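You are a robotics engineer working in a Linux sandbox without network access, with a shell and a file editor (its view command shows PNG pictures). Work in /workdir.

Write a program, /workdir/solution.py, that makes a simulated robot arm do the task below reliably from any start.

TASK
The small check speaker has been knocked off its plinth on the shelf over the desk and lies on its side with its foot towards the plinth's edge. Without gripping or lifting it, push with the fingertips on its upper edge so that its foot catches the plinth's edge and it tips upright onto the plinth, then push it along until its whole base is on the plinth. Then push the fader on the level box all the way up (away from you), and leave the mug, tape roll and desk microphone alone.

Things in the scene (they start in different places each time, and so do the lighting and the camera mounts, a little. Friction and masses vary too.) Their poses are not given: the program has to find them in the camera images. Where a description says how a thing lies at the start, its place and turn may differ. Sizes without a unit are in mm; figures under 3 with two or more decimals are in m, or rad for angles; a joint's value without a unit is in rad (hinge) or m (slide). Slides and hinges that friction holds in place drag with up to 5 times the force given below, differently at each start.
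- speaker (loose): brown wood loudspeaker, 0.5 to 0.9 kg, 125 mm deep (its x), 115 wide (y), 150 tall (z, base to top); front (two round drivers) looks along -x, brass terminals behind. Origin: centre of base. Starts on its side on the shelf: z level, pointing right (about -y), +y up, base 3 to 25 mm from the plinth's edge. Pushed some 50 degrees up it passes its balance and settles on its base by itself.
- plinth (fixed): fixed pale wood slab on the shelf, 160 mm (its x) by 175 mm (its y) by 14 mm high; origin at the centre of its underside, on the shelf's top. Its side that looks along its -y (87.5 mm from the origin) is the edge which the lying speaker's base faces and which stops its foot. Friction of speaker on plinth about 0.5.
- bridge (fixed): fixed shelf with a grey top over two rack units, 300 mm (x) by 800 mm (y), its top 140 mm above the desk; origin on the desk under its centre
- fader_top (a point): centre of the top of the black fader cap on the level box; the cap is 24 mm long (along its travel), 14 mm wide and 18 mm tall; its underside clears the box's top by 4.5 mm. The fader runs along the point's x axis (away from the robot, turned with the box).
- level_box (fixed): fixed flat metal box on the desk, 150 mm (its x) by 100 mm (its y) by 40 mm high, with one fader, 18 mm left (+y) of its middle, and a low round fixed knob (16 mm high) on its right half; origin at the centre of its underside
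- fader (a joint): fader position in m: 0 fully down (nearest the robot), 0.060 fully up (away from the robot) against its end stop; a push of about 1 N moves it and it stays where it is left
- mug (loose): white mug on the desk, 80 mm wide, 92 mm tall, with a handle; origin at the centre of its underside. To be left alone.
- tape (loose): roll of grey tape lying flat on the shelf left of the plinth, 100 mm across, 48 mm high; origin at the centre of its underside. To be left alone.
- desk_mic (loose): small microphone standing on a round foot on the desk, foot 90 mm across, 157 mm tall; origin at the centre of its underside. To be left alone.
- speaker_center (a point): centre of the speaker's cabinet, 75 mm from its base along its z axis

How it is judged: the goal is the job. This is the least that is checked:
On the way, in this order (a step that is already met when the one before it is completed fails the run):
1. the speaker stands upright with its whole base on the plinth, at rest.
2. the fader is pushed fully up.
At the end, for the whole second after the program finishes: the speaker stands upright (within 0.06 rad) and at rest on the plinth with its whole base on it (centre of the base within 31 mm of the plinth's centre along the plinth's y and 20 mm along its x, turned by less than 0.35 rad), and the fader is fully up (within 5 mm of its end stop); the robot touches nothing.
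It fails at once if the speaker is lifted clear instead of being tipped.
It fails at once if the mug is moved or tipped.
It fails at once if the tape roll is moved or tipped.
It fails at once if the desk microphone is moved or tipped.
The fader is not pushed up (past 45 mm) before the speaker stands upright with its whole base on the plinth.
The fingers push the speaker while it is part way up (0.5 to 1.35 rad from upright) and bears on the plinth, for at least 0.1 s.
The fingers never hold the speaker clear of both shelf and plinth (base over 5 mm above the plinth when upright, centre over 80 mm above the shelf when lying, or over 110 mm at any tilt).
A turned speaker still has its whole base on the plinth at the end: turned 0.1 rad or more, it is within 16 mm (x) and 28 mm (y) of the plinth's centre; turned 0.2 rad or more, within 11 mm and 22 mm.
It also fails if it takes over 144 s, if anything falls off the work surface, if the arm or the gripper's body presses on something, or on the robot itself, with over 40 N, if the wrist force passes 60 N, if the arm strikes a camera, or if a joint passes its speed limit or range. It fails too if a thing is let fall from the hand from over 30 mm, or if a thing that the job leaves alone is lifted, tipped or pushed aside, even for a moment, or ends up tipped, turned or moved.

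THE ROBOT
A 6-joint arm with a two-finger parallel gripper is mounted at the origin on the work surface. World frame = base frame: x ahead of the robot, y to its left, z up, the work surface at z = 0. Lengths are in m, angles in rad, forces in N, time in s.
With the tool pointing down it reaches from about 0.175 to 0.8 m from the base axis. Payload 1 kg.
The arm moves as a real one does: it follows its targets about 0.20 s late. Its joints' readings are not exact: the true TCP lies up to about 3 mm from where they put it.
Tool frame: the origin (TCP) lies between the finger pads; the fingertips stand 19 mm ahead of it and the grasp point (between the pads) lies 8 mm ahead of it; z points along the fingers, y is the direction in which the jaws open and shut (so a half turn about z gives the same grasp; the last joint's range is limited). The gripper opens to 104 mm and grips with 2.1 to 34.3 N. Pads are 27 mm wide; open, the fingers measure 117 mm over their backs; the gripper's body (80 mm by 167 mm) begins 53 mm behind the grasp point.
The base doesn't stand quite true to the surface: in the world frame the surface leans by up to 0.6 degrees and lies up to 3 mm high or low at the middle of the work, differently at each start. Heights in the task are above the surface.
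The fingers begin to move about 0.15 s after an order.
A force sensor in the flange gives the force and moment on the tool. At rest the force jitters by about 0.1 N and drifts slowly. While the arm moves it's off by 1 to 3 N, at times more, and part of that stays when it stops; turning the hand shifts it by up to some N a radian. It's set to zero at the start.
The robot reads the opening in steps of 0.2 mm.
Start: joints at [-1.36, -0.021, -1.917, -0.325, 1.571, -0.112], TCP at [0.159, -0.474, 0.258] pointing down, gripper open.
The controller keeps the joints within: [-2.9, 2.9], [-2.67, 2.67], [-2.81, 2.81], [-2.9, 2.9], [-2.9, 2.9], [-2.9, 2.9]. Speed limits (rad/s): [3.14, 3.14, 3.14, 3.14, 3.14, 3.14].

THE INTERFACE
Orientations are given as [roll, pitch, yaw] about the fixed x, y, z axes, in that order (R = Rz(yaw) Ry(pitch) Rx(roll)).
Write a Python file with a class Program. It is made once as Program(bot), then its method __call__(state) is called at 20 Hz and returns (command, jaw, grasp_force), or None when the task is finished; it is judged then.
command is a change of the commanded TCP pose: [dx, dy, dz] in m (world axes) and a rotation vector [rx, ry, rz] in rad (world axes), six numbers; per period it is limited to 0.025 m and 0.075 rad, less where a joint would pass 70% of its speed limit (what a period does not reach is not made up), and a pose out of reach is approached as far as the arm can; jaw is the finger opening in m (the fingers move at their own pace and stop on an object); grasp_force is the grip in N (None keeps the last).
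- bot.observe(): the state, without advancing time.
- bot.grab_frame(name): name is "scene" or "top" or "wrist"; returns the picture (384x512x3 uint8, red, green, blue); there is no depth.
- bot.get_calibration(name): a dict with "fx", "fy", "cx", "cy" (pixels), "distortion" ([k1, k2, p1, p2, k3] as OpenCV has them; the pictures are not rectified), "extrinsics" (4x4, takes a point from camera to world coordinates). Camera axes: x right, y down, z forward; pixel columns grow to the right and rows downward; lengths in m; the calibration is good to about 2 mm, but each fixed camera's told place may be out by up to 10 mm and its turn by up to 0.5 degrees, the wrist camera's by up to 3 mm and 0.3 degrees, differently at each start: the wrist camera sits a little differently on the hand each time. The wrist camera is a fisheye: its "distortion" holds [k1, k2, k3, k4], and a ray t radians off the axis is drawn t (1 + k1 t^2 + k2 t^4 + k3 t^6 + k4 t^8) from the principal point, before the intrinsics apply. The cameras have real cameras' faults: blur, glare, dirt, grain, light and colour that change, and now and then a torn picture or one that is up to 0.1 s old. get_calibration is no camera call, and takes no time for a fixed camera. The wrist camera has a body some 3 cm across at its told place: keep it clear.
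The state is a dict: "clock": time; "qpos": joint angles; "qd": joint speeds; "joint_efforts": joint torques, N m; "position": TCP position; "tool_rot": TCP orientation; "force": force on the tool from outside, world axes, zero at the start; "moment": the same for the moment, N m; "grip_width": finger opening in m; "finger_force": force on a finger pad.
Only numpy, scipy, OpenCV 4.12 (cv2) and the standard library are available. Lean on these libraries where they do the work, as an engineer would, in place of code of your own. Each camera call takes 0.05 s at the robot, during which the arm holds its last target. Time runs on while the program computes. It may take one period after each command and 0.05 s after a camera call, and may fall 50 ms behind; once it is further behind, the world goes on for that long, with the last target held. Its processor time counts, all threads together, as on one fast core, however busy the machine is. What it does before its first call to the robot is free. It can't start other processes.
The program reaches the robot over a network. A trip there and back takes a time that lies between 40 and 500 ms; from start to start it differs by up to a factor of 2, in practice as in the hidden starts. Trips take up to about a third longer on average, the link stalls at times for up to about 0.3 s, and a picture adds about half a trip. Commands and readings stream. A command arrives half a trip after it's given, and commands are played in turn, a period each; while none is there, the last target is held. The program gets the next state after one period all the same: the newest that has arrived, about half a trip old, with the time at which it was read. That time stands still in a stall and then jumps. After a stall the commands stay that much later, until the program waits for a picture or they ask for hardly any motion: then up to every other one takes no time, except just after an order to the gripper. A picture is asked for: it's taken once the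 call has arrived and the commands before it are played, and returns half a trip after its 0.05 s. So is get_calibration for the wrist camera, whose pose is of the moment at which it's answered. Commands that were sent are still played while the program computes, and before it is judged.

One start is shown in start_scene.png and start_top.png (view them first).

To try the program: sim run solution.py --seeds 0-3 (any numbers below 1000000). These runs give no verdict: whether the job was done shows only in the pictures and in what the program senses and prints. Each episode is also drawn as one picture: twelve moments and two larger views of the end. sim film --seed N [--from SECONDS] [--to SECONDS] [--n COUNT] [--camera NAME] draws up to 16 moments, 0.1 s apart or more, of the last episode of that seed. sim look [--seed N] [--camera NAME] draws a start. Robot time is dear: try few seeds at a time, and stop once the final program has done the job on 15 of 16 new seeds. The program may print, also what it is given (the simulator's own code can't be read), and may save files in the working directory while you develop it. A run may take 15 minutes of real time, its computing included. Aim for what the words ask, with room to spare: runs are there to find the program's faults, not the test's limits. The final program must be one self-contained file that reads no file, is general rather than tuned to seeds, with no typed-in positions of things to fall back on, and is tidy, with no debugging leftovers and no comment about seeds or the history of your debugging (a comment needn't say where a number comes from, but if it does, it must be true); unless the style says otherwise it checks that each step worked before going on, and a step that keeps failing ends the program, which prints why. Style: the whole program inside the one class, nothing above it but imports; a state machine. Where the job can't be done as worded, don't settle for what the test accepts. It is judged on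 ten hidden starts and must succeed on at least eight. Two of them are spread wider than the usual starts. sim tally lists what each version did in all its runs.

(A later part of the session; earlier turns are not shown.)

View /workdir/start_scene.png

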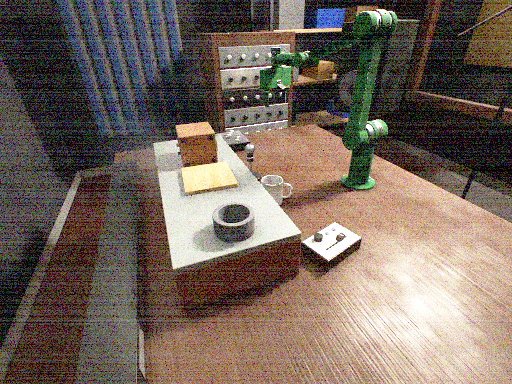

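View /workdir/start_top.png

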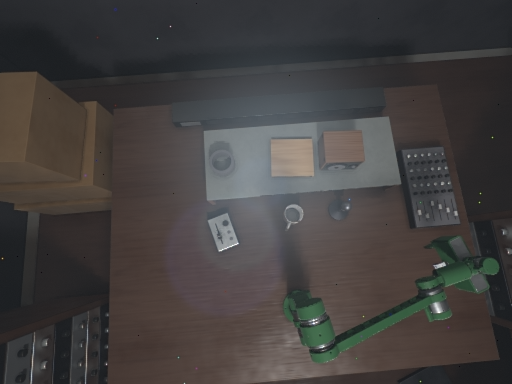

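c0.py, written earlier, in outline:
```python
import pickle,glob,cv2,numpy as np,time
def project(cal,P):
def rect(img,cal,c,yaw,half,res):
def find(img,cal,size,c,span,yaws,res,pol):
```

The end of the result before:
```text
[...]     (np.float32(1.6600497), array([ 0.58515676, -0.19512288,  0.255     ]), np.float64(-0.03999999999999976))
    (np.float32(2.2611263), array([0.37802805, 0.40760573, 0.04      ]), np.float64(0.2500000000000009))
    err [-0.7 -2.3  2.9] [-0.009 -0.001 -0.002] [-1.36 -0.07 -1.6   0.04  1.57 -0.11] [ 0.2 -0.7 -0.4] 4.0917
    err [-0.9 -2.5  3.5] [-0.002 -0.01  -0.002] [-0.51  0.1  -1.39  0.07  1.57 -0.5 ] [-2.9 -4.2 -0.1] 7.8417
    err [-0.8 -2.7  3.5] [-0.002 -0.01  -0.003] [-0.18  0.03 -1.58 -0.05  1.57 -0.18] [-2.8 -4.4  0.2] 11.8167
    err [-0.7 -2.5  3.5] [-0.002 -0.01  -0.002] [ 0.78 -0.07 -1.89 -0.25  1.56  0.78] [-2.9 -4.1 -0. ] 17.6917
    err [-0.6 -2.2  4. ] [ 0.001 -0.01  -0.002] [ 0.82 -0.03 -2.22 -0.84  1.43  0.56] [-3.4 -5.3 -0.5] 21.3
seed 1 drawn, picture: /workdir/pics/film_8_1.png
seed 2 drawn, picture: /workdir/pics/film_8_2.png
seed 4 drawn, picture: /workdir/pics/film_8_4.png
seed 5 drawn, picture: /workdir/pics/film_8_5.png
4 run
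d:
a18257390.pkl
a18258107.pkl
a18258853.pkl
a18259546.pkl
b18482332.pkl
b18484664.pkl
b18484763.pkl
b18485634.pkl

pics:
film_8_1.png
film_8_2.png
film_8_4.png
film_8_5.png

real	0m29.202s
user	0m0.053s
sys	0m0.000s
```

```bash
cd /workdir; cat > v1.py <<'E'
import pickle,glob,cv2,numpy as np
from c0 import *
rows=[]
for f in sorted(glob.glob('d/b*.pkl')):
    D=pickle.load(open(f,'rb'));sh,pl,sp,bx=D['coarse'];r=[]
    for k in['sp','pl','bx','bx2']:
        im=D[k][0][0].copy()
        r.append(im)
    rows.append(np.hstack(r))
cv2.imwrite('o.png',np.vstack(rows)[...,::-1])
E
python3 v1.py
```

View /workdir/o.png

View /workdir/pics/film_8_4.png

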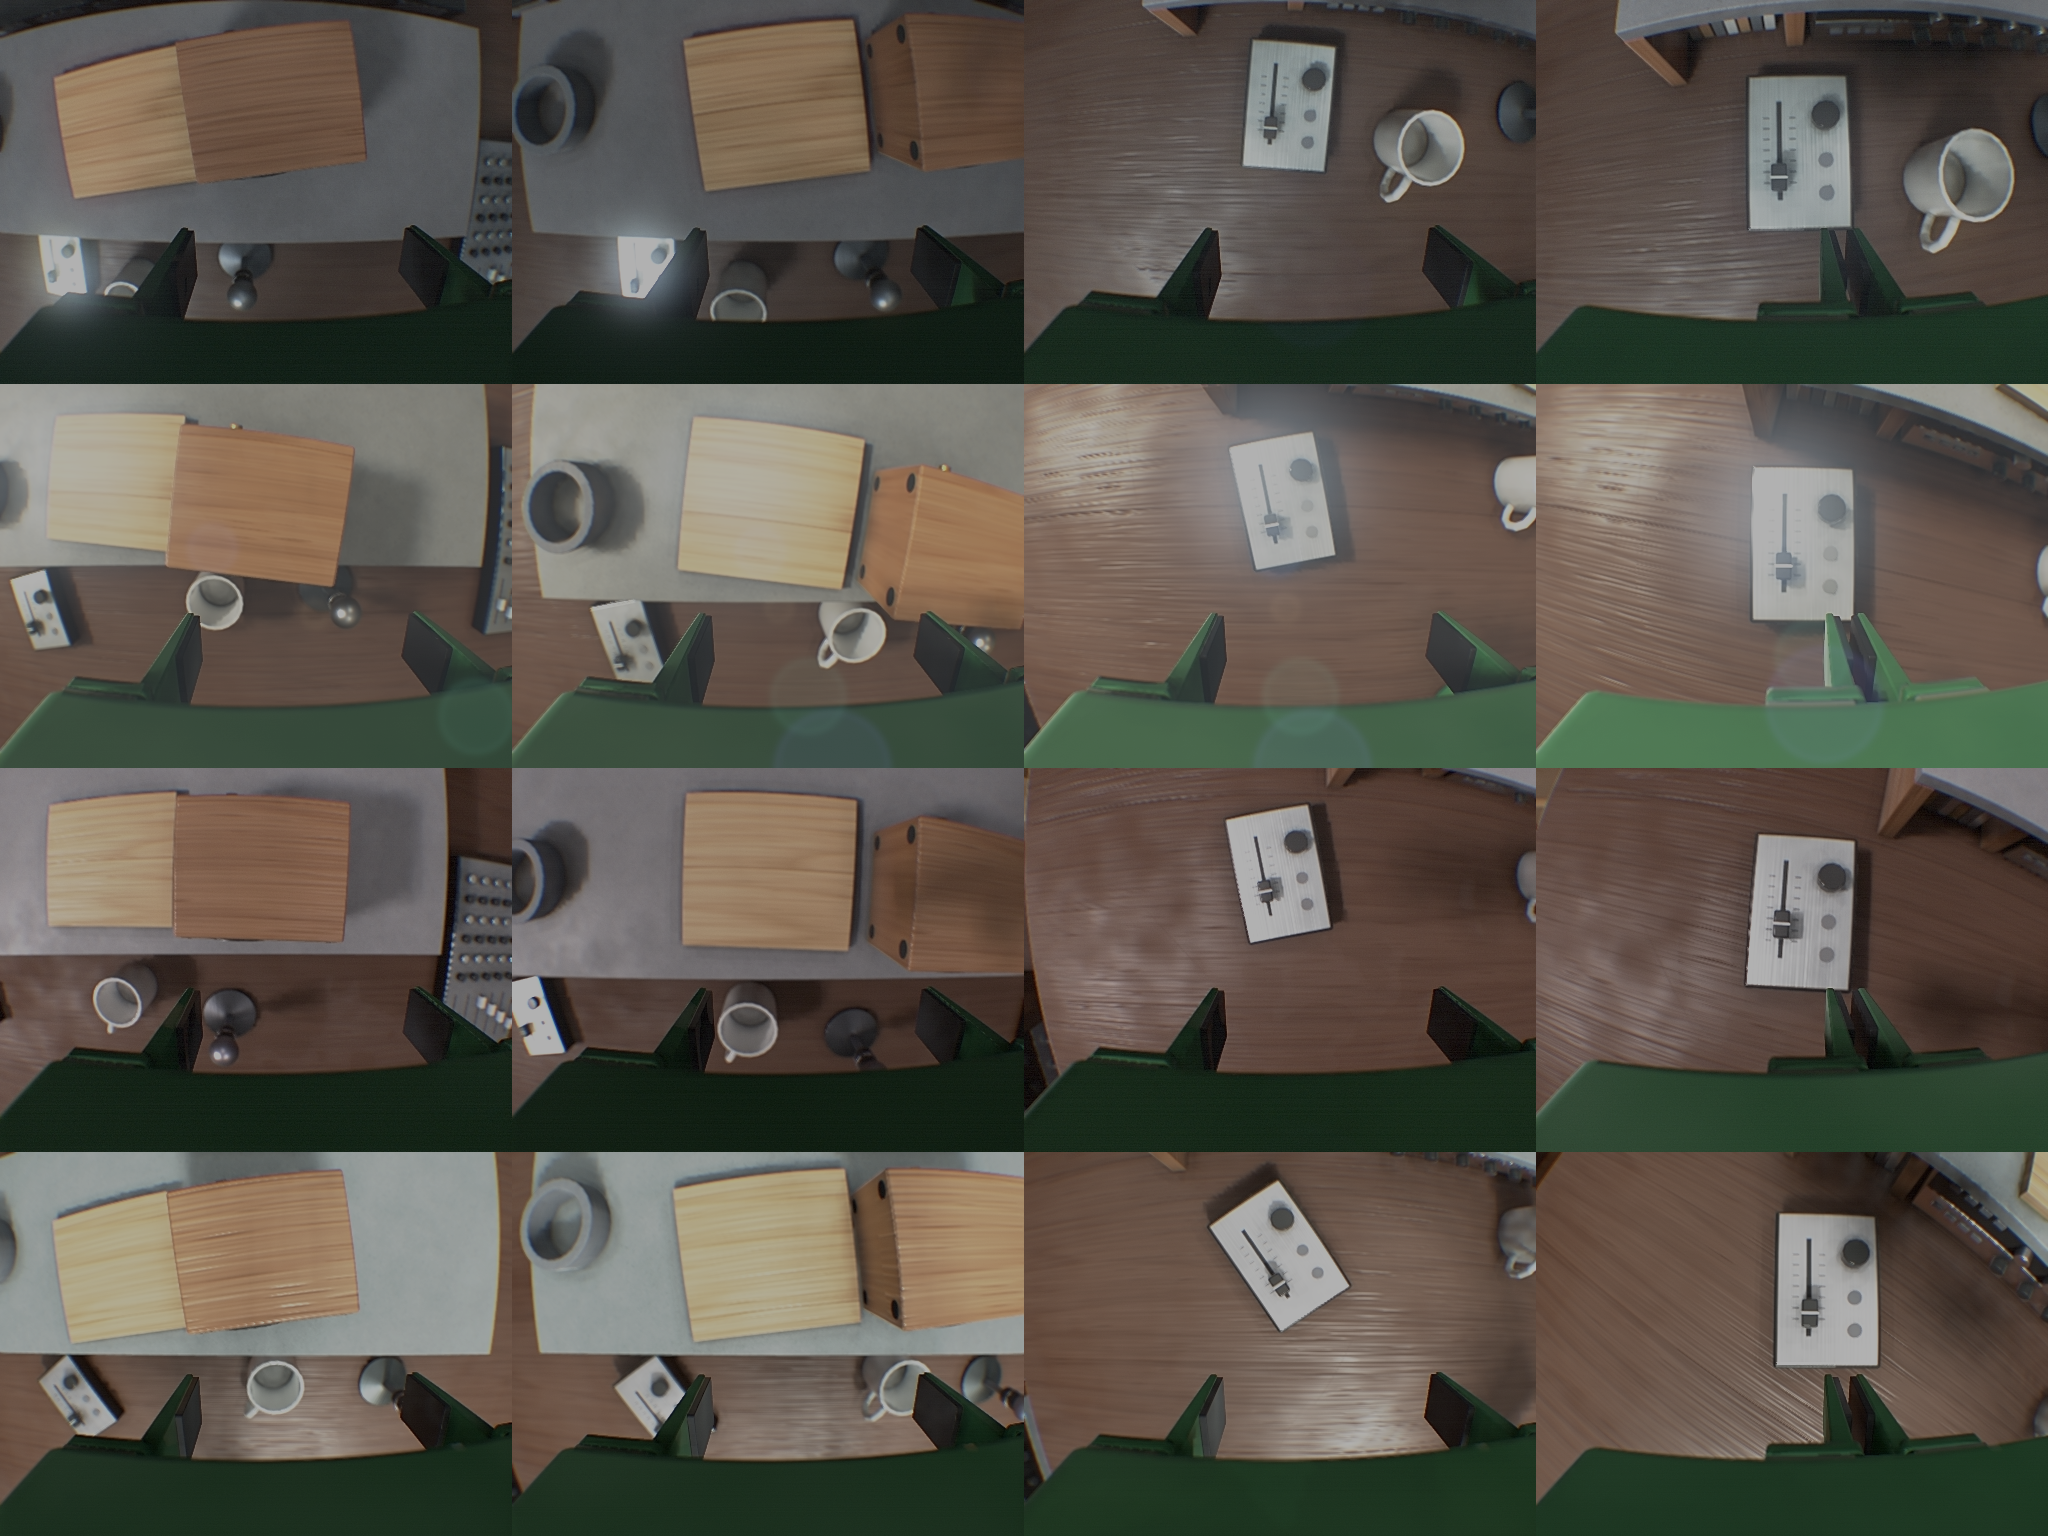

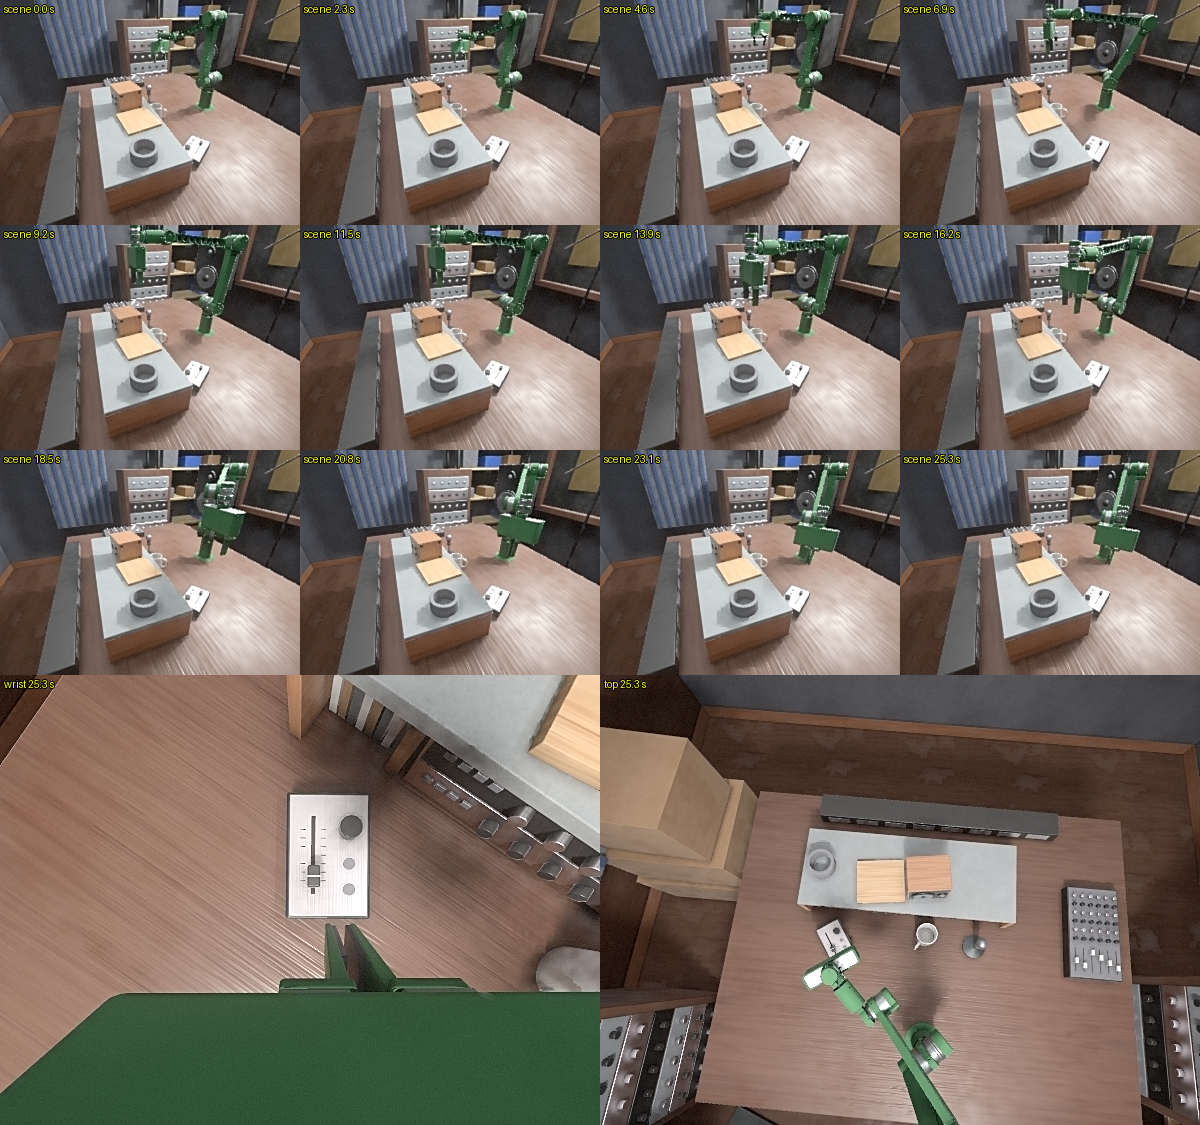

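```bash
cd /workdir; cat > c1.py <<'E'
from c0 import *
from scipy.optimize import minimize
def refine(lab,cal,size,c,yaw,pol):
    t=np.linspace(-.85,.85,30);h=np.array(size)/2
    pts=np.array([np.c_[t*0+1,t],np.c_[t*0-1,t],np.c_[t,t*0+1],np.c_[t,t*0-1]])*h
    nr=np.array([[1,0],[-1,0],[0,1],[0,-1]])[:,None]
    def sides(q,w):
        cs,sn=np.cos(q[3]),np.sin(q[3]);R=np.array([[cs,sn],[-sn,cs]])
        xy=np.concatenate([pts-nr*w,pts+nr*w])@R+q[:2]
        v=cv2.remap(lab,project(cal,np.dstack([xy,xy[...,0]*0+q[2]])).astype('f4'),None,cv2.INTER_CUBIC,borderMode=cv2.BORDER_REPLICATE).mean(1)
        return pol(v[:4]-v[4:])
    q=np.r_[c,yaw]
    for w in(.003,.0012):
        L=lab;lab=cv2.GaussianBlur(L,(0,0),w*600)
        q=minimize(lambda q:-np.log(np.maximum(sides(q,w),0)+1).mean(),q,method='Nelder-Mead',options=dict(initial_simplex=np.vstack([q,q+np.diag([1,1,2,8])*w*.7]),xatol=1e-4,fatol=1e-3)).x
        s=sides(q,w);lab=L
    return q,s
if __name__=='__main__':
  nrm=lambda g:np.linalg.norm(g,axis=-1);rows=[]
  for f in sorted(glob.glob('d/b*.pkl')):
    D=pickle.load(open(f,'rb'));sh,pl,sp,bx=D['coarse'];r=[];print()
    for k,o,s,pol in[('sp',sp,(.125,.15),nrm),('pl',pl,(.16,.175),lambda g:g[...,2]+.3*g[...,0]),('bx',bx,(.146,.096),lambda g:g[...,0]),('bx2',bx,(.146,.096),lambda g:g[...,0])]:
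        fr,cal,_=D[k];t=time.time()
        lab=cv2.cvtColor(np.mean(fr,0).astype('f4')/255,cv2.COLOR_RGB2Lab)
        a=find(cv2.GaussianBlur(lab,(0,0),1.5),cal,s,o[1],(.036,.036),o[2]+np.arange(-.1,.11,.02),.002,pol)
        q,sc=refine(lab,cal,s,a[1],a[2],pol)
        print(k,np.round(q,4),np.round(sc,1),np.round(q[:3]-o[1],3),round(time.time()-t,2))
        I,P=rect(np.mean(fr,0).astype('u1'),cal,q[:3],q[3],(.1,.1),.0004);I=I[::-1,::-1].copy()
        cv2.rectangle(I,(round(250-s[1]/.0008),round(250-s[0]/.0008)),(round(250+s[1]/.0008),round(250+s[0]/.0008)),(0,255,255));r.append(I)
    rows.append(np.hstack(r))
  cv2.imwrite('o.png',np.vstack(rows)[...,::-1])
E
python3 c1.py
```

View /workdir/o.png

```text

sp [ 0.6709 -0.1648  0.2463  0.1442] [13.6 10.8  7.5 10. ] [ 0.007 -0.017 -0.009] 0.23
pl [0.6488 0.0077 0.1515 0.1309] [17.2 11.7 13.4 15.6] [ 0.005 -0.012 -0.002] 0.06
bx [ 0.4024  0.2085  0.0293 -0.0785] [23.8 22.7 23.9 27.6] [ 0.002 -0.012 -0.011] 0.04
bx2 [ 0.404   0.2082  0.0299 -0.0781] [23.3 25.  27.3 28.5] [ 0.004 -0.012 -0.01 ] 0.03

sp [ 0.5069 -0.0974  0.2444 -0.1263] [12.4 21.9  7.8 17.1] [-0.014 -0.006 -0.011] 0.04
pl [ 0.5407  0.0817  0.1519 -0.1282] [12.2 12.9  9.4 21. ] [-0.014 -0.005 -0.002] 0.04
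bx [0.3224 0.3039 0.0295 0.197 ] [15.4 23.3 14.6 19.3] [-0.013 -0.007 -0.01 ] 0.04
bx2 [0.3239 0.3037 0.0305 0.2007] [17.5 22.4 17.1 22.9] [-0.012 -0.008 -0.009] 0.04

sp [ 0.5894 -0.2015  0.2451 -0.0362] [14.4 12.6 12.1 14.8] [ 0.004 -0.006 -0.01 ] 0.05
pl [ 0.6076 -0.0166  0.15   -0.0413] [19.5 12.5 13.9 17.1] [ 0.003 -0.004 -0.004] 0.05
bx [0.3784 0.4063 0.0299 0.188 ] [33.  39.9 33.7 35. ] [ 0.    -0.001 -0.01 ] 0.04
bx2 [0.3802 0.4064 0.0307 0.1846] [32.  40.2 37.8 35.1] [ 0.002 -0.001 -0.009] 0.04

sp [0.5747 0.0387 0.2487 0.1401] [17.4 14.9 13.4 16.4] [ 0.008 -0.007 -0.006] 0.04
pl [0.5606 0.2059 0.1535 0.1216] [21.4 11.6 13.8 13.9] [ 0.006 -0.    -0.001] 0.04
bx [0.3362 0.366  0.0317 0.5933] [31.7 26.6 33.9 32.3] [ 0.004  0.    -0.008] 0.04
bx2 [0.3386 0.3658 0.0315 0.5913] [28.7 31.2 40.6 30.9] [ 0.006 -0.    -0.008] 0.04
```

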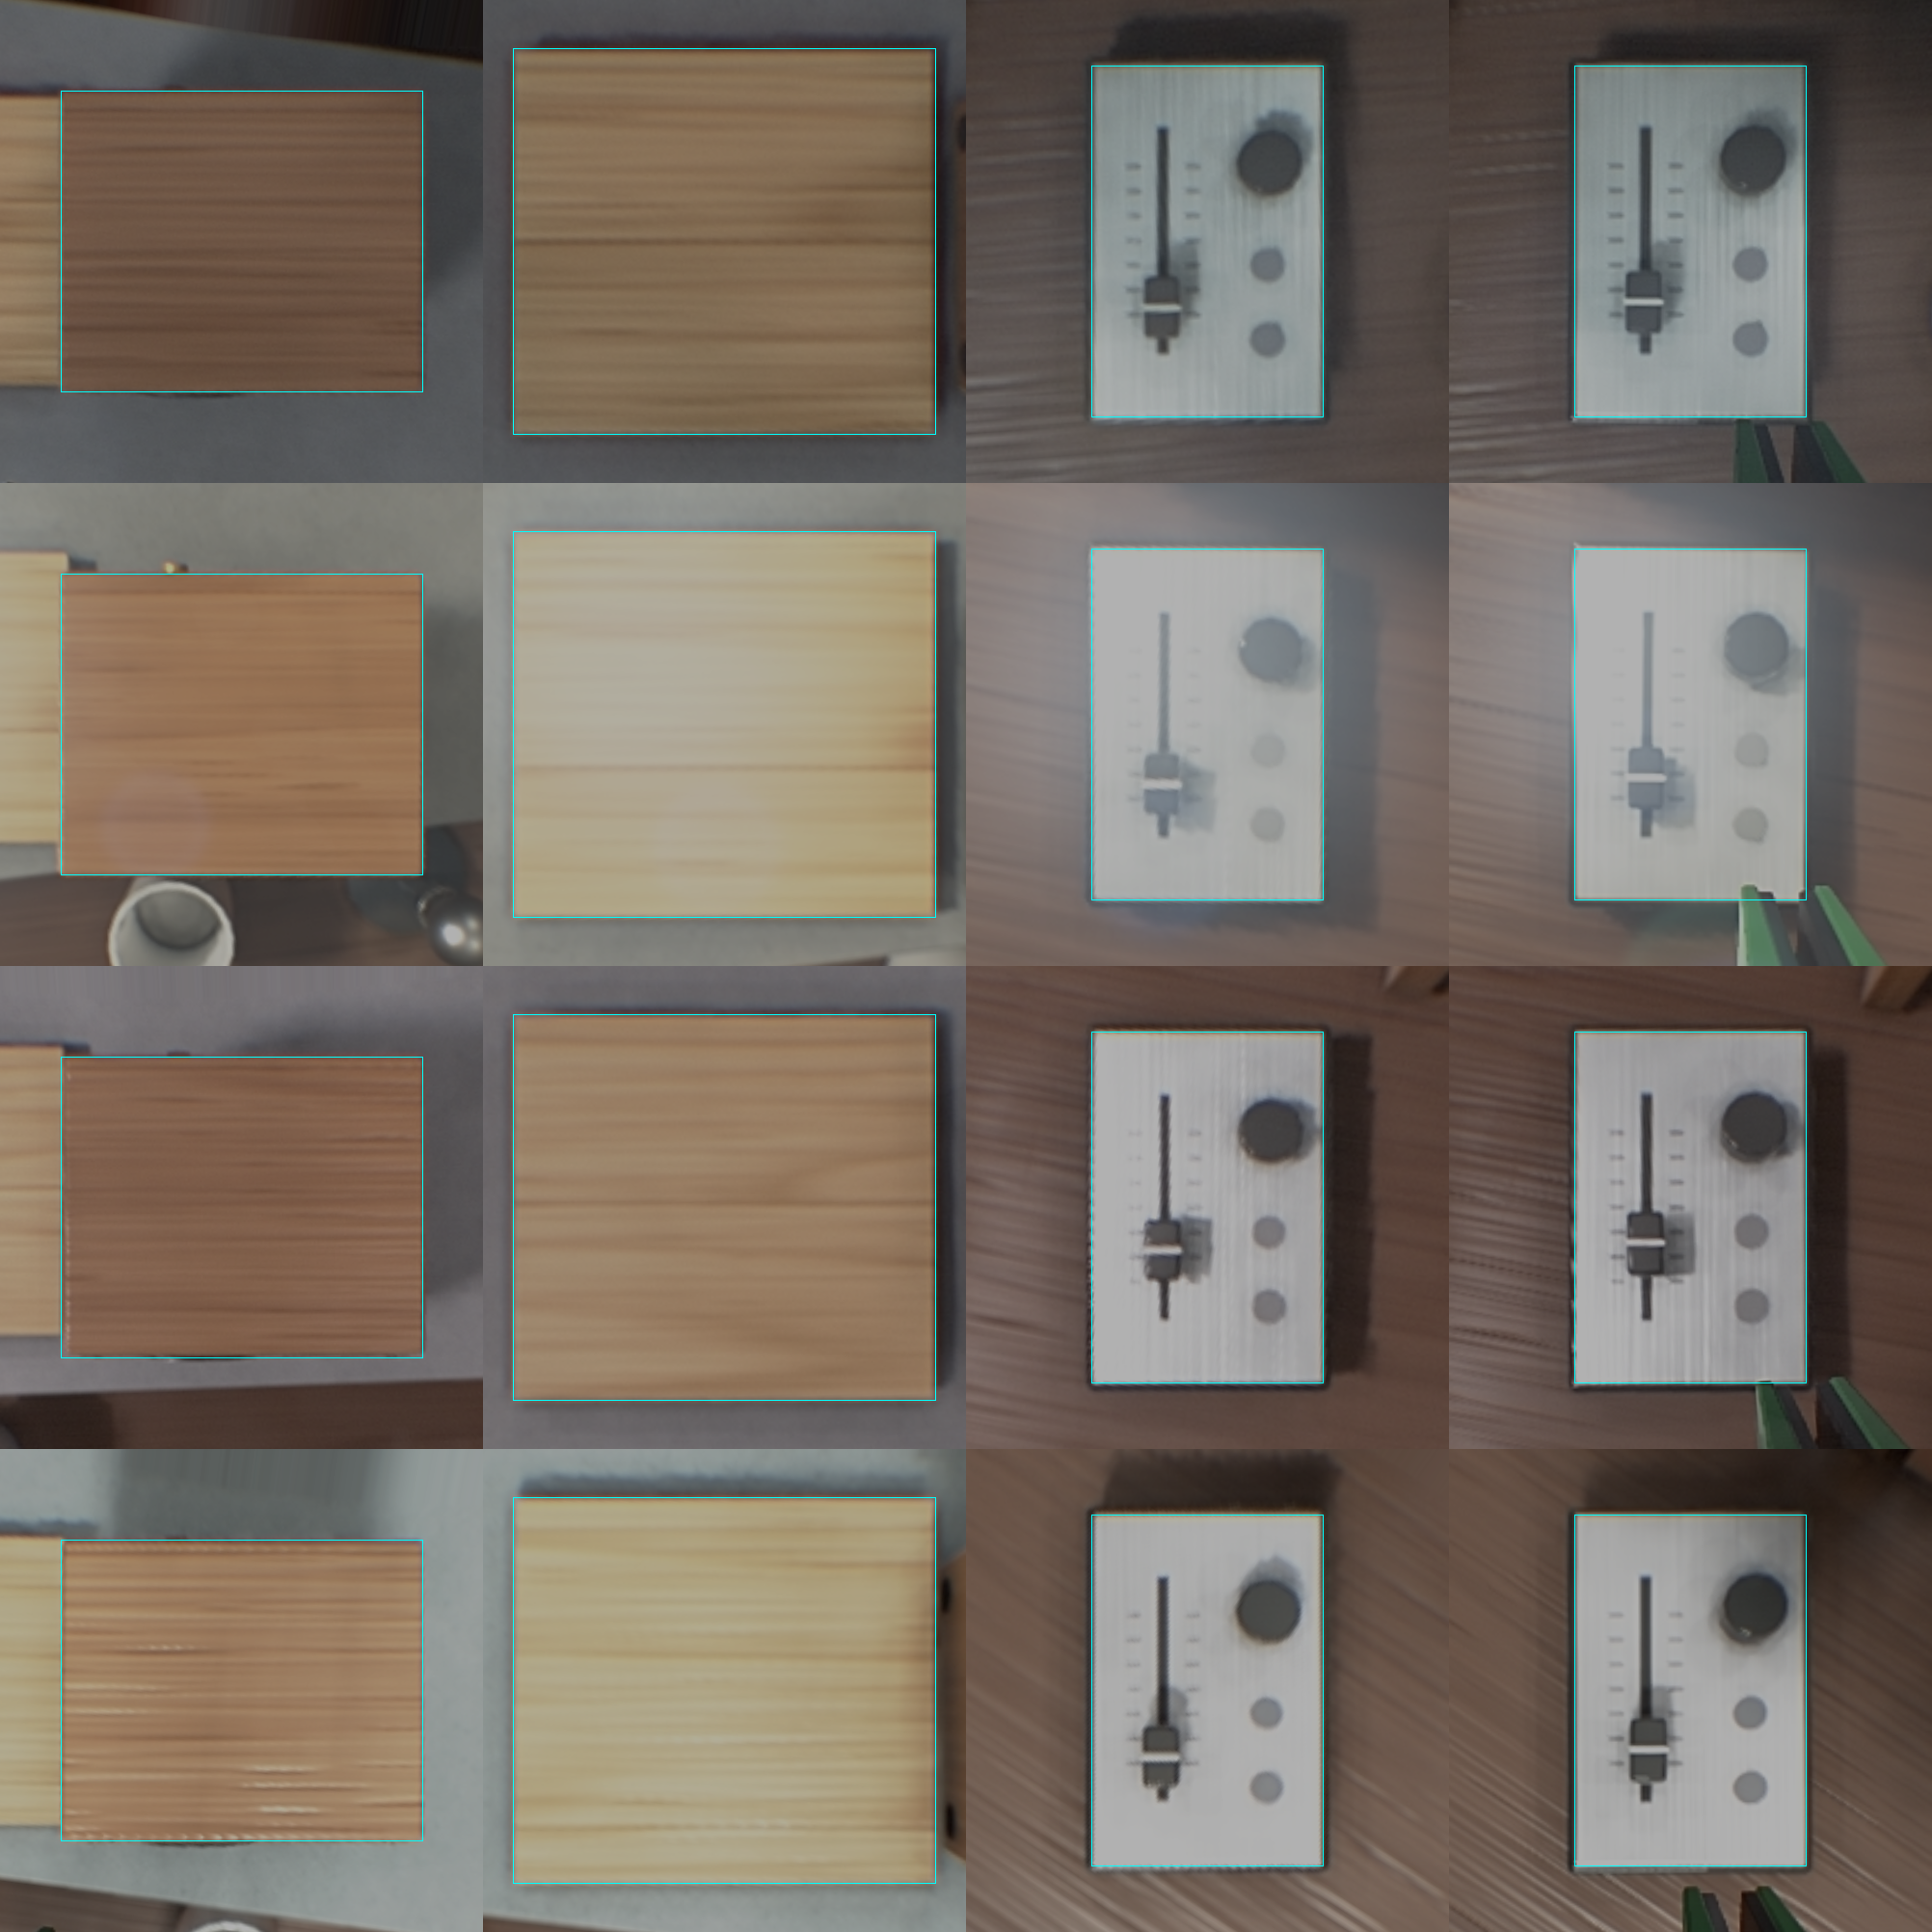

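```bash
cd /workdir; cat > solution.py <<'E'
import cv2
import numpy as np
from scipy.optimize import minimize
from scipy.spatial.transform import Rotation


class Program:
    """Tips the speaker upright onto its plinth, centres it, then pushes the fader up.

    A state machine: each state is a generator that yields one motion command per
    period and returns the name of the next state. A thing's pose is
    [x, y, z, yaw] of the centre of its upper face.
    """

    class Failure(Exception):
        """A step kept failing; the text says why."""

    PERIOD = 0.05
    TRIES = 3

    # Things
    SHELF, SHELF_HEIGHT = (0.300, 0.800), 0.140
    PLINTH, PLINTH_HEIGHT = (0.160, 0.175), 0.014
    DEPTH, WIDTH, HEIGHT = 0.125, 0.115, 0.150
    ROUNDING = 0.005            # the cabinet's outline lies this far below its upper face
    FACEPLATE, BOX_HEIGHT = (0.143, 0.093), 0.040
    FADER_LEFT, FADER_TRAVEL = 0.018, 0.060
    CAP, CAP_TOP = (0.024, 0.014), 0.0225

    # Hand
    TIP_AHEAD, TIP_HALF_WIDTH = 0.019, 0.0135
    JAW_OPEN, JAW_SPEAKER, JAW_FADER = 0.104, 0.076, 0.006
    LEAN_TIP, LEAN_SLIDE, LEAN_FADER = 0.2, 0.65, 0.17
    TRAVEL_HEIGHT = 0.38

    # Weights of the Lab channels in the step from outside a thing to inside it
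    PALE_WOOD, BARE_METAL = (0.3, 0.0, 1.0), (1.0, -0.5, 0.0)

    def __init__(self, bot):
        self.bot = bot
        self.state = bot.observe()
        self.position = np.array(self.state["position"])
        self.rotation = Rotation.from_euler("xyz", self.state["tool_rot"])
        self.jaw = self.JAW_OPEN
        self.force_zero = np.zeros(3)
        self.attempts = {}
        self.camera_in_hand = self.plinth = self.speaker = self.box = self.fader = None
        self.states = {
            "survey": self.survey,
            "locate_plinth": self.locate_plinth,
            "locate_speaker": self.locate_speaker,
            "tip_speaker": self.tip_speaker,
            "check_speaker": self.check_speaker,
            "slide_speaker": self.slide_speaker,
            "check_fader": self.check_fader,
            "push_fader": self.push_fader,
        }
        self.running = self.survey()

    def __call__(self, state):
        self.state = state
        while self.running is not None:
            try:
                return next(self.running), self.jaw, 20.0
            except StopIteration as end:
                self.running = self.states[end.value]() if end.value else None
            except self.Failure as why:
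                print(f"Giving up: {why}")
                self.running = None
        return None

    # ------------------------------------------------------------------ states

    def survey(self):
        """Finds the things roughly in the top camera."""
        self.attempt("survey", "the top camera does not show the plinth, speaker and level box")
        view = self.look("top", 3)
        shelf, _ = self.search(view, self.SHELF, [0.5, 0, self.SHELF_HEIGHT, 0], (0.3, 0.4), 0.3, 0.005)
        self.plinth, plinth_contrast = self.search(
            view, self.PLINTH, self.shifted(shelf, z=self.PLINTH_HEIGHT), (0.11, 0.33), 0.6, 0.004, self.PALE_WOOD)
        self.speaker, speaker_contrast = self.search(
            view, (self.DEPTH, self.HEIGHT), self.lying_at(0.014), (0.05, 0.03), 0.3, 0.002)
        self.box, box_contrast = self.search(
            view, self.FACEPLATE, [0.35, 0, self.BOX_HEIGHT, 0], (0.3, 0.65), 1.1, 0.004, self.BARE_METAL)
        print("coarse", plinth_contrast, speaker_contrast, box_contrast)
        if min(plinth_contrast, speaker_contrast, box_contrast) < 2:
            return "survey"
        hand_to_camera = self.bot.get_calibration("wrist")["extrinsics"][:3, 3] - self.position
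        self.camera_in_hand = self.rotation.inv().apply(hand_to_camera)
        yield from self.rise()
        return "locate_plinth"

    def locate_plinth(self):
        self.attempt("locate_plinth", "the wrist camera does not show the plinth")
        view = yield from self.look_down_on(self.plinth, 0.34)
        found = self.measure(view, self.PLINTH, self.plinth, (0.04, 0.04), 0.12, self.PALE_WOOD)
        if found is None:
            return "locate_plinth"
        self.plinth = found
        return "locate_speaker"

    def locate_speaker(self):
        self.attempt("locate_speaker", "the wrist camera does not show the lying speaker")
        view = yield from self.look_down_on(self.speaker, 0.27)
        found = self.measure(view, (self.DEPTH, self.HEIGHT), self.speaker, (0.04, 0.04), 0.2)
        if found is None:
            return "locate_speaker"
        self.speaker = found
        return "tip_speaker"

    def tip_speaker(self):
        """Pushes the foot against the plinth, then follows the upper edge as it swings up."""
        self.attempt("tip_speaker", "the speaker does not tip upright")
        x, y, _ = self.offset(self.plinth, self.speaker)
        edge = self.shifted(self.plinth, x, -self.PLINTH[1] / 2)
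        gap = -self.PLINTH[1] / 2 - y - self.HEIGHT / 2
        print("x, gap, yaw", x, gap, self.speaker[3] - self.plinth[3])
        hand, corner = self.pushing_hand(self.LEAN_TIP)

        def fingertips(angle, back=0.0):
            below_edge = np.interp(angle, [0, 1.2], [0.024, 0.012])
            up = self.WIDTH - below_edge - self.PLINTH_HEIGHT / np.cos(min(angle, 1.0))
            c, s = np.cos(angle), np.sin(angle)
            return self.shifted(edge, 0, up * s - self.HEIGHT * c - back, up * c + self.HEIGHT * s)[:3] - corner

        self.jaw = self.JAW_SPEAKER
        start = fingertips(0, gap + 0.02)
        yield from self.move([*start[:2], start[2] + 0.07], hand)
        yield from self.settle()
        yield from self.push([start], 0.06, 12)
        yield from self.settle()
        self.mark = "slide"
        yield from self.push([fingertips(0)], 0.015, 25)
        yield from self.wait(1)
        self.mark = "arc"
        yield from self.push([fingertips(a) for a in np.linspace(0, 1.35, 40)], 0.025, 30)
        yield from self.wait(1)
        self.mark = "up"
        yield from self.rise()
        return "check_speaker"

    def check_speaker(self):
        """Looks whether the speaker stands, and whether it stands well inside the plinth."""
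        guess = self.shifted(self.plinth, 0, -0.025, self.HEIGHT - self.ROUNDING)
        view = yield from self.look_down_on(guess, 0.25)
        found = self.measure(view, (self.DEPTH, self.WIDTH), guess, (0.045, 0.06), 0.3)
        if found is None:
            self.attempt("check_speaker", "the speaker is not seen standing on the plinth")
            return "check_speaker"
        self.speaker = found
        x, y, _ = self.offset(self.plinth, found)
        turn = found[3] - self.plinth[3]
        print(f"Speaker upright, {x * 1e3:.0f}, {y * 1e3:.0f} mm from the plinth's centre, turned {turn:.2f} rad")
        if abs(x) < 0.012 and abs(y) < 0.015 and abs(turn) < 0.08:
            return "check_fader"
        return "slide_speaker"

    def slide_speaker(self):
        """Pushes the standing speaker, low down so that it slides, to the plinth's centre."""
        self.attempt("slide_speaker", "the speaker does not reach the middle of the plinth")
        x, y, _ = self.offset(self.plinth, self.speaker)
        hand, corner = self.pushing_hand(self.LEAN_SLIDE)

        def fingertips(x, y):
            return self.shifted(self.plinth, x, y - self.WIDTH / 2, 0.040)[:3] - corner

        self.jaw = self.JAW_SPEAKER
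        start = fingertips(x, y - 0.03)
        yield from self.move([*start[:2], self.TRAVEL_HEIGHT], hand)
        yield from self.push([start], 0.12, 15)
        yield from self.settle()
        self.mark = "slide2"
        yield from self.push([fingertips(x, y), fingertips(0, 0)], 0.02, 20)
        yield from self.wait(0.5)
        self.mark = "back"
        yield from self.move(fingertips(0, -0.03))
        yield from self.rise()
        return "check_speaker"

    def check_fader(self):
        """Measures the level box and how far up the fader is."""
        self.jaw = self.JAW_OPEN
        view = yield from self.look_down_on(self.shifted(self.box, 0, self.FADER_LEFT), 0.30, self.box[3])
        found = self.measure(view, self.FACEPLATE, self.box, (0.04, 0.04), 0.12, self.BARE_METAL)
        self.fader = None if found is None else self.read_fader(view, found)
        if self.fader is None:
            self.attempt("check_fader", "the wrist camera does not show the fader")
            return "check_fader"
        self.box = found
        print(f"Fader at {self.fader * 1e3:.1f} mm")
        return None if self.fader > self.FADER_TRAVEL - 0.003 else "push_fader"

    def push_fader(self):
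        """Pushes the cap from behind until it meets its end stop."""
        self.attempt("push_fader", "the fader does not go all the way up")
        hand = self.hand(self.box[3], -self.LEAN_FADER)
        corner = hand.apply([self.TIP_HALF_WIDTH, 0, self.TIP_AHEAD])

        def fingertips(fader, height=0.012):
            x = fader - self.FADER_TRAVEL / 2 - self.CAP[0] / 2
            return self.shifted(self.box, x, self.FADER_LEFT, height)[:3] - corner

        self.jaw = self.JAW_FADER
        yield from self.move(fingertips(self.fader - 0.015, 0.09), hand)
        yield from self.settle()
        yield from self.push([fingertips(self.fader - 0.015)], 0.04, 10)
        yield from self.settle()
        self.mark = "fader"
        yield from self.push([fingertips(self.FADER_TRAVEL - 0.008)], 0.025, 15)
        yield from self.push([fingertips(self.FADER_TRAVEL + 0.008)], 0.005, 12)
        self.mark = "back"
        yield from self.move(fingertips(self.FADER_TRAVEL - 0.015))
        yield from self.move(fingertips(self.FADER_TRAVEL - 0.03, 0.15))
        return "check_fader"

    def attempt(self, step, trouble):
        self.attempts[step] = self.attempts.get(step, 0) + 1
        if self.attempts[step] > self.TRIES:
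            raise self.Failure(trouble)

    # ---------------------------------------------------------------- geometry

    @staticmethod
    def shifted(pose, x=0.0, y=0.0, z=0.0):
        """The pose moved along its own axes."""
        c, s = np.cos(pose[3]), np.sin(pose[3])
        return np.add(pose, [c * x - s * y, s * x + c * y, z, 0])

    @staticmethod
    def offset(pose, other):
        """The other's position along the pose's axes."""
        return Rotation.from_euler("z", -pose[3]).apply(other[:3] - pose[:3])

    @staticmethod
    def hand(yaw, lean=0.0):
        """Fingers down, camera side towards yaw; a lean swings the tips away from that side."""
        return Rotation.from_euler("xyz", [np.pi, lean, yaw])

    def pushing_hand(self, lean):
        """The hand that pushes along the plinth's y, and the way from its TCP to its tips' leading edge."""
        hand = self.hand(self.plinth[3] - np.pi / 2, lean)
        return hand, hand.apply([-self.TIP_HALF_WIDTH, 0, self.TIP_AHEAD])

    def lying_at(self, gap):
        """The pose of a speaker that lies this far from the plinth's edge."""
        return self.shifted(self.plinth, 0, -(self.PLINTH[1] + self.HEIGHT) / 2 - gap,
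                            self.WIDTH - self.PLINTH_HEIGHT - self.ROUNDING)

    # ------------------------------------------------------------------ motion

    def wait(self, seconds):
        for _ in range(round(seconds / self.PERIOD)):
            yield np.zeros(6)

    def move(self, position, rotation=None):
        """A smooth straight move through free space."""
        way = np.subtract(position, self.position)
        turn = np.zeros(3) if rotation is None else (rotation * self.rotation.inv()).as_rotvec()
        seconds = max(np.linalg.norm(way) / 0.2, np.linalg.norm(turn) / 0.7, 0.5)
        phases = np.linspace(0, np.pi, round(seconds / self.PERIOD) + 1)
        for share in np.diff(-np.cos(phases) / 2):
            yield self.step(way * share, turn * share)

    def step(self, way, turn=(0, 0, 0)):
        self.position = self.position + way
        self.rotation = Rotation.from_rotvec(turn) * self.rotation
        return np.r_[way, turn]

    def rise(self):
        yield from self.move([*self.position[:2], max(self.position[2], self.TRAVEL_HEIGHT)])

    def rest(self):
        """Waits until all commands are played and the arm is still."""
        self.bot.get_calibration("wrist")
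        yield from self.wait(0.3)
        for _ in range(30):
            if np.abs(self.state["qd"]).max() < 0.015:
                break
            yield np.zeros(6)

    def settle(self):
        """Comes to rest in free space, takes out the pose error and zeroes the force."""
        yield from self.rest()
        position, rotation = self.position, self.rotation
        self.position = np.array(self.state["position"])
        self.rotation = Rotation.from_euler("xyz", self.state["tool_rot"])
        self.force_zero = np.array(self.state["force"])
        print("settle", np.round((position - self.position) * 1e3, 1), np.round(self.state["qpos"], 2), self.state["clock"])
        yield from self.move(position, rotation)

    def push(self, waypoints, speed, force_limit):
        """Follows the waypoints at an even speed; returns False if the force stops it."""
        path = np.vstack([self.position, waypoints])
        along = np.r_[0, np.cumsum(np.linalg.norm(np.diff(path, axis=0), axis=1))]
        for distance in np.linspace(0, along[-1], int(along[-1] / speed / self.PERIOD) + 2)[1:]:
            if np.linalg.norm(self.state["force"] - self.force_zero) > force_limit:
                print("force stop", self.state["clock"])
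                return False
            yield self.step([np.interp(distance, along, axis) for axis in path.T] - self.position)
        return True

    # ------------------------------------------------------------------ vision

    def look(self, camera, frames):
        """A Lab picture, the median of several, and its calibration."""
        picture = np.median([self.bot.grab_frame(camera) for _ in range(frames)], axis=0)
        return cv2.cvtColor(np.float32(picture / 255), cv2.COLOR_RGB2Lab), self.bot.get_calibration(camera)

    def look_down_on(self, pose, distance, yaw=0.0):
        hand = self.hand(yaw)
        yield from self.move(self.shifted(pose, z=distance)[:3] - hand.apply(self.camera_in_hand), hand)
        yield from self.rest()
        return self.look("wrist", 3)

    @staticmethod
    def sample(view, pose, x, y):
        """The picture's colours at points (x, y) of the level plane through the pose."""
        picture, calibration = view
        c, s = np.cos(pose[3]), np.sin(pose[3])
        world = np.dstack([pose[0] + c * x - s * y, pose[1] + s * x + c * y, np.full(x.shape, pose[2])])
        extrinsics, k = calibration["extrinsics"], calibration["distortion"]
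        ray = (world - extrinsics[:3, 3]) @ extrinsics[:3, :3]
        flat = ray[..., :2] / ray[..., 2:]
        radius = np.linalg.norm(flat, axis=-1, keepdims=True) + 1e-9
        if len(k) == 4:
            angle = np.arctan(radius)
            scale = angle / radius * np.polyval([*k[::-1], 1], angle ** 2)
        else:
            scale = np.polyval([k[4], k[1], k[0], 1], radius ** 2)
        pixels = flat * scale * [calibration["fx"], calibration["fy"]] + [calibration["cx"], calibration["cy"]]
        return cv2.remap(picture, np.float32(pixels), None, cv2.INTER_LINEAR, borderMode=cv2.BORDER_REPLICATE)

    @staticmethod
    def contrast(steps, colour):
        """One figure for the colour steps across four sides, high only if all four show."""
        strength = np.linalg.norm(steps, axis=-1) if colour is None else np.maximum(steps @ np.float32(colour), 0)
        return np.exp(np.log(strength + 0.5).mean(axis=0)) - 0.5

    def search(self, view, size, guess, span, turn, cell, colour=None):
        """The best level rectangle of this size within span and turn of the guess, and its contrast."""
        half = np.round(np.divide(size, 2 * cell)).astype(int)
        reach = np.round(np.divide(span, cell)).astype(int)
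        x, y = np.meshgrid(*[np.arange(-n, n + 1) * cell for n in half + reach + 1], indexing="ij")
        best, best_score = None, -np.inf
        count = int(turn * max(size) / cell / 2) + 1
        for yaw in np.linspace(-turn, turn, 2 * count + 1):
            pose = np.add(guess, [0, 0, 0, yaw])
            plan = self.sample(view, pose, x, y)
            steps = []
            for axis, side in enumerate([(2 * half[1] - 1, 1), (1, 2 * half[0] - 1)]):
                slope = cv2.blur(np.gradient(plan, axis=axis), side)
                for sign in (-1, 1):
                    i, j = half + 1 + sign * half * (np.arange(2) == axis)
                    steps.append(-sign * slope[i:i + 2 * reach[0] + 1, j:j + 2 * reach[1] + 1])
            _, score, _, (j, i) = cv2.minMaxLoc(self.contrast(np.array(steps), colour))
            if score > best_score:
                best, best_score = self.shifted(pose, (i - reach[0]) * cell, (j - reach[1]) * cell), score
        return best, best_score

    def measure(self, view, size, guess, span, turn, colour=None):
        """Searches for a rectangle and refines its pose, height included; None if it is not there."""
        def blurred(sigma):
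            return cv2.GaussianBlur(view[0], (0, 0), sigma), view[1]

        normals = np.array([[1, 0], [-1, 0], [0, 1], [0, -1]])[:, None]
        outline = (normals + normals[..., ::-1] * np.linspace(-0.85, 0.85, 60)[:, None]) * np.divide(size, 2)

        def steps(pose, view, margin):
            points = np.concatenate([outline - normals * margin, outline + normals * margin])
            sides = self.sample(view, pose, points[..., 0], points[..., 1]).mean(axis=1)
            return sides[:4] - sides[4:]

        pose, _ = self.search(blurred(1.5), size, guess, span, turn, 0.002, colour)
        for margin in (0.003, 0.0012):
            smooth = blurred(600 * margin)
            simplex = np.vstack([pose, pose + np.diag([1, 1, 2, 8]) * margin])
            pose = minimize(lambda p: -self.contrast(steps(p, smooth, margin), colour), pose, method="Nelder-Mead",
                            options={"initial_simplex": simplex, "xatol": 1e-4, "fatol": 1e-2}).x
        weakest = np.linalg.norm(steps(pose, smooth, 0.002), axis=1).min()
        print("measure", np.round(pose, 4), round(weakest, 1), round(pose[2] - guess[2], 4))
        return pose if weakest > 3 and abs(pose[2] - guess[2]) < 0.015 else None

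    def read_fader(self, view, box):
        """The fader's position, from its cap's two dark halves and the white line between them."""
        cell = 0.0005
        along = np.arange(-0.052, 0.052, cell)
        across = np.array([-0.005, -0.004, -0.003, 0.003, 0.004, 0.005])
        x, y = np.meshgrid(along, across, indexing="ij")
        profile = self.sample(view, self.shifted(box, 0, self.FADER_LEFT, self.CAP_TOP), x, y)[..., 0].mean(axis=1)
        distance = np.abs(np.arange(-0.016, 0.016 + cell / 2, cell))
        pattern = np.float32((distance < 0.0015) | (distance > self.CAP[0] / 2))
        match = cv2.matchTemplate(profile[None], cv2.GaussianBlur(pattern[None], (0, 0), 1.5), cv2.TM_CCOEFF_NORMED)[0]
        print("cap match", match.max())
        if match.max() < 0.6:
            return None
        return along[match.argmax() + len(pattern) // 2] + self.FADER_TRAVEL / 2
E
cat > wrap.txt <<'E'


import pickle, time
_P = Program
class Program(_P):
    def __init__(s, bot):
        s.D = {'log': [], 'views': []}; s.mark = ''
        super().__init__(bot)
    def look(s, camera, frames):
        v = super().look(camera, frames)
        s.D['views'].append((s.running.__name__, np.uint8(cv2.cvtColor(v[0], cv2.COLOR_Lab2RGB).clip(0,1)*255+.5), v[1], s.plinth, s.speaker, s.box))
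        return v
    def __call__(s, st):
        r = super().__call__(st)
        s.D['log'].append((s.running.__name__ if s.running else '', s.mark, st, s.position.copy(), s.force_zero.copy()))
        if r is None:
            s.D.update(plinth=s.plinth, box=s.box)
            n = 'd/r%d.pkl' % (time.time() * 1000 % 1e8); pickle.dump(s.D, open(n, 'wb')); print(n)
        return r
E
cat > go.sh <<'E'
cat solution.py wrap.txt > dev.py; sim run dev.py --seeds $1
E
sh go.sh 1,3
```

```text
seed 1: ran (72.13 s, 1.48 s of it while the program computed)
  peaks (forces smoothed over 0.04 s; joint_speed as a share of its limit): {'wrist_N': 16.55, 'joint_speed': 0.38}
  printed:
    coarse 10.34676742553711 4.818045139312744 18.38700294494629
    measure [0.6487 0.0077 0.1516 0.1308] 19.1 -0.0024
    measure [ 0.6706 -0.1658  0.2461  0.1412] 12.1 -0.0039
    x, gap, yaw -0.000998006531905724 0.012302345785837013 0.01041230088610931
    settle [-1.6  1.5 -2.9] [-0.5   0.74 -0.68  0.26  1.72  0.93] 14.225
    settle [-0.1  0.1 -1.3] [-0.5   0.73 -0.91  0.05  1.73  0.93] 16.6167
    measure [ 0.6559 -0.0483  0.2955  0.124 ] 12.5 -0.0012
    Speaker upright, -0, -56 mm from the plinth's centre, turned -0.01 rad
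    settle [-0.   0.6  0.7] [-0.45  0.71 -1.04  0.21  2.1   0.88] 40.0417
    measure [0.6481 0.0087 0.2965 0.1331] 9.3 -0.0002
    Speaker upright, -1, 1 mm from the plinth's centre, turned 0.00 rad
    measure [ 0.4029  0.2085  0.0383 -0.0785] 31.5 -0.0017
    cap match 0.85710937
    Fader at 5.0 mm
    settle [ 0.  -0.7  0.5] [ 0.51 -0.11 -2.45 -0.91  1.48  0.58] 57.1083
    settle [-0.1  0.2 -0. ] [ 0.51  0.18 -2.51 -1.26  1.48  0.58] 60.225
    measure [ 0.403   0.2086  0.0387 -0.0781] 31.3 0.0004
    cap match 0.92008746
    Fader at 60.5 mm
    d/r18771569.pkl
seed 3: ran (73.13 s, 0.79 s of it while the program computed)
  peaks (forces smoothed over 0.04 s; joint_speed as a share of its limit): {'wrist_N': 19.01, 'joint_speed': 0.4}
  printed:
    coarse 8.503643035888672 5.75145149230957 25.93096160888672
    measure [ 0.5643  0.0794  0.1534 -0.0088] 21.4 -0.0006
    measure [ 0.5525 -0.0914  0.2471 -0.0144] 15.0 -0.0029
    x, gap, yaw -0.010344275966020708 0.008430487861865829 -0.005559415993995027
    settle [ 1.   2.4 -2.8] [-0.51  0.22 -1.44  0.    1.74  1.07] 14.425
    settle [-0.2  0.1 -0.4] [-0.5   0.26 -1.6  -0.19  1.75  1.07] 16.8417
    measure [ 0.5536  0.0232  0.2954 -0.0012] 17.3 -0.003
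    Speaker upright, -10, -56 mm from the plinth's centre, turned 0.01 rad
    settle [-0.1 -0.4 -0.3] [-0.44  0.29 -1.7  -0.11  2.15  1.04] 40.2583
    measure [ 0.5628  0.0741  0.303  -0.023 ] 17.9 0.0046
    Speaker upright, -2, -5 mm from the plinth's centre, turned -0.01 rad
    measure [0.346  0.3119 0.0359 0.2392] 31.5 -0.0041
    cap match 0.95371294
    Fader at 14.0 mm
    settle [-0.7  1.   0.6] [ 0.74 -0.06 -2.42 -0.94  1.49  0.5 ] 58.375
    settle [ 0.8 -0.7 -0.1] [ 0.74  0.22 -2.47 -1.27  1.49  0.5 ] 61.5417
    force stop 67.2333
    measure [0.346  0.3118 0.0359 0.2393] 32.1 0.0
    cap match 0.8096095
    Fader at 60.0 mm
    d/r18772233.pkl
seed 1 drawn, picture: /workdir/pics/film_10_1.png
seed 3 drawn, picture: /workdir/pics/film_10_3.png
2 run
```

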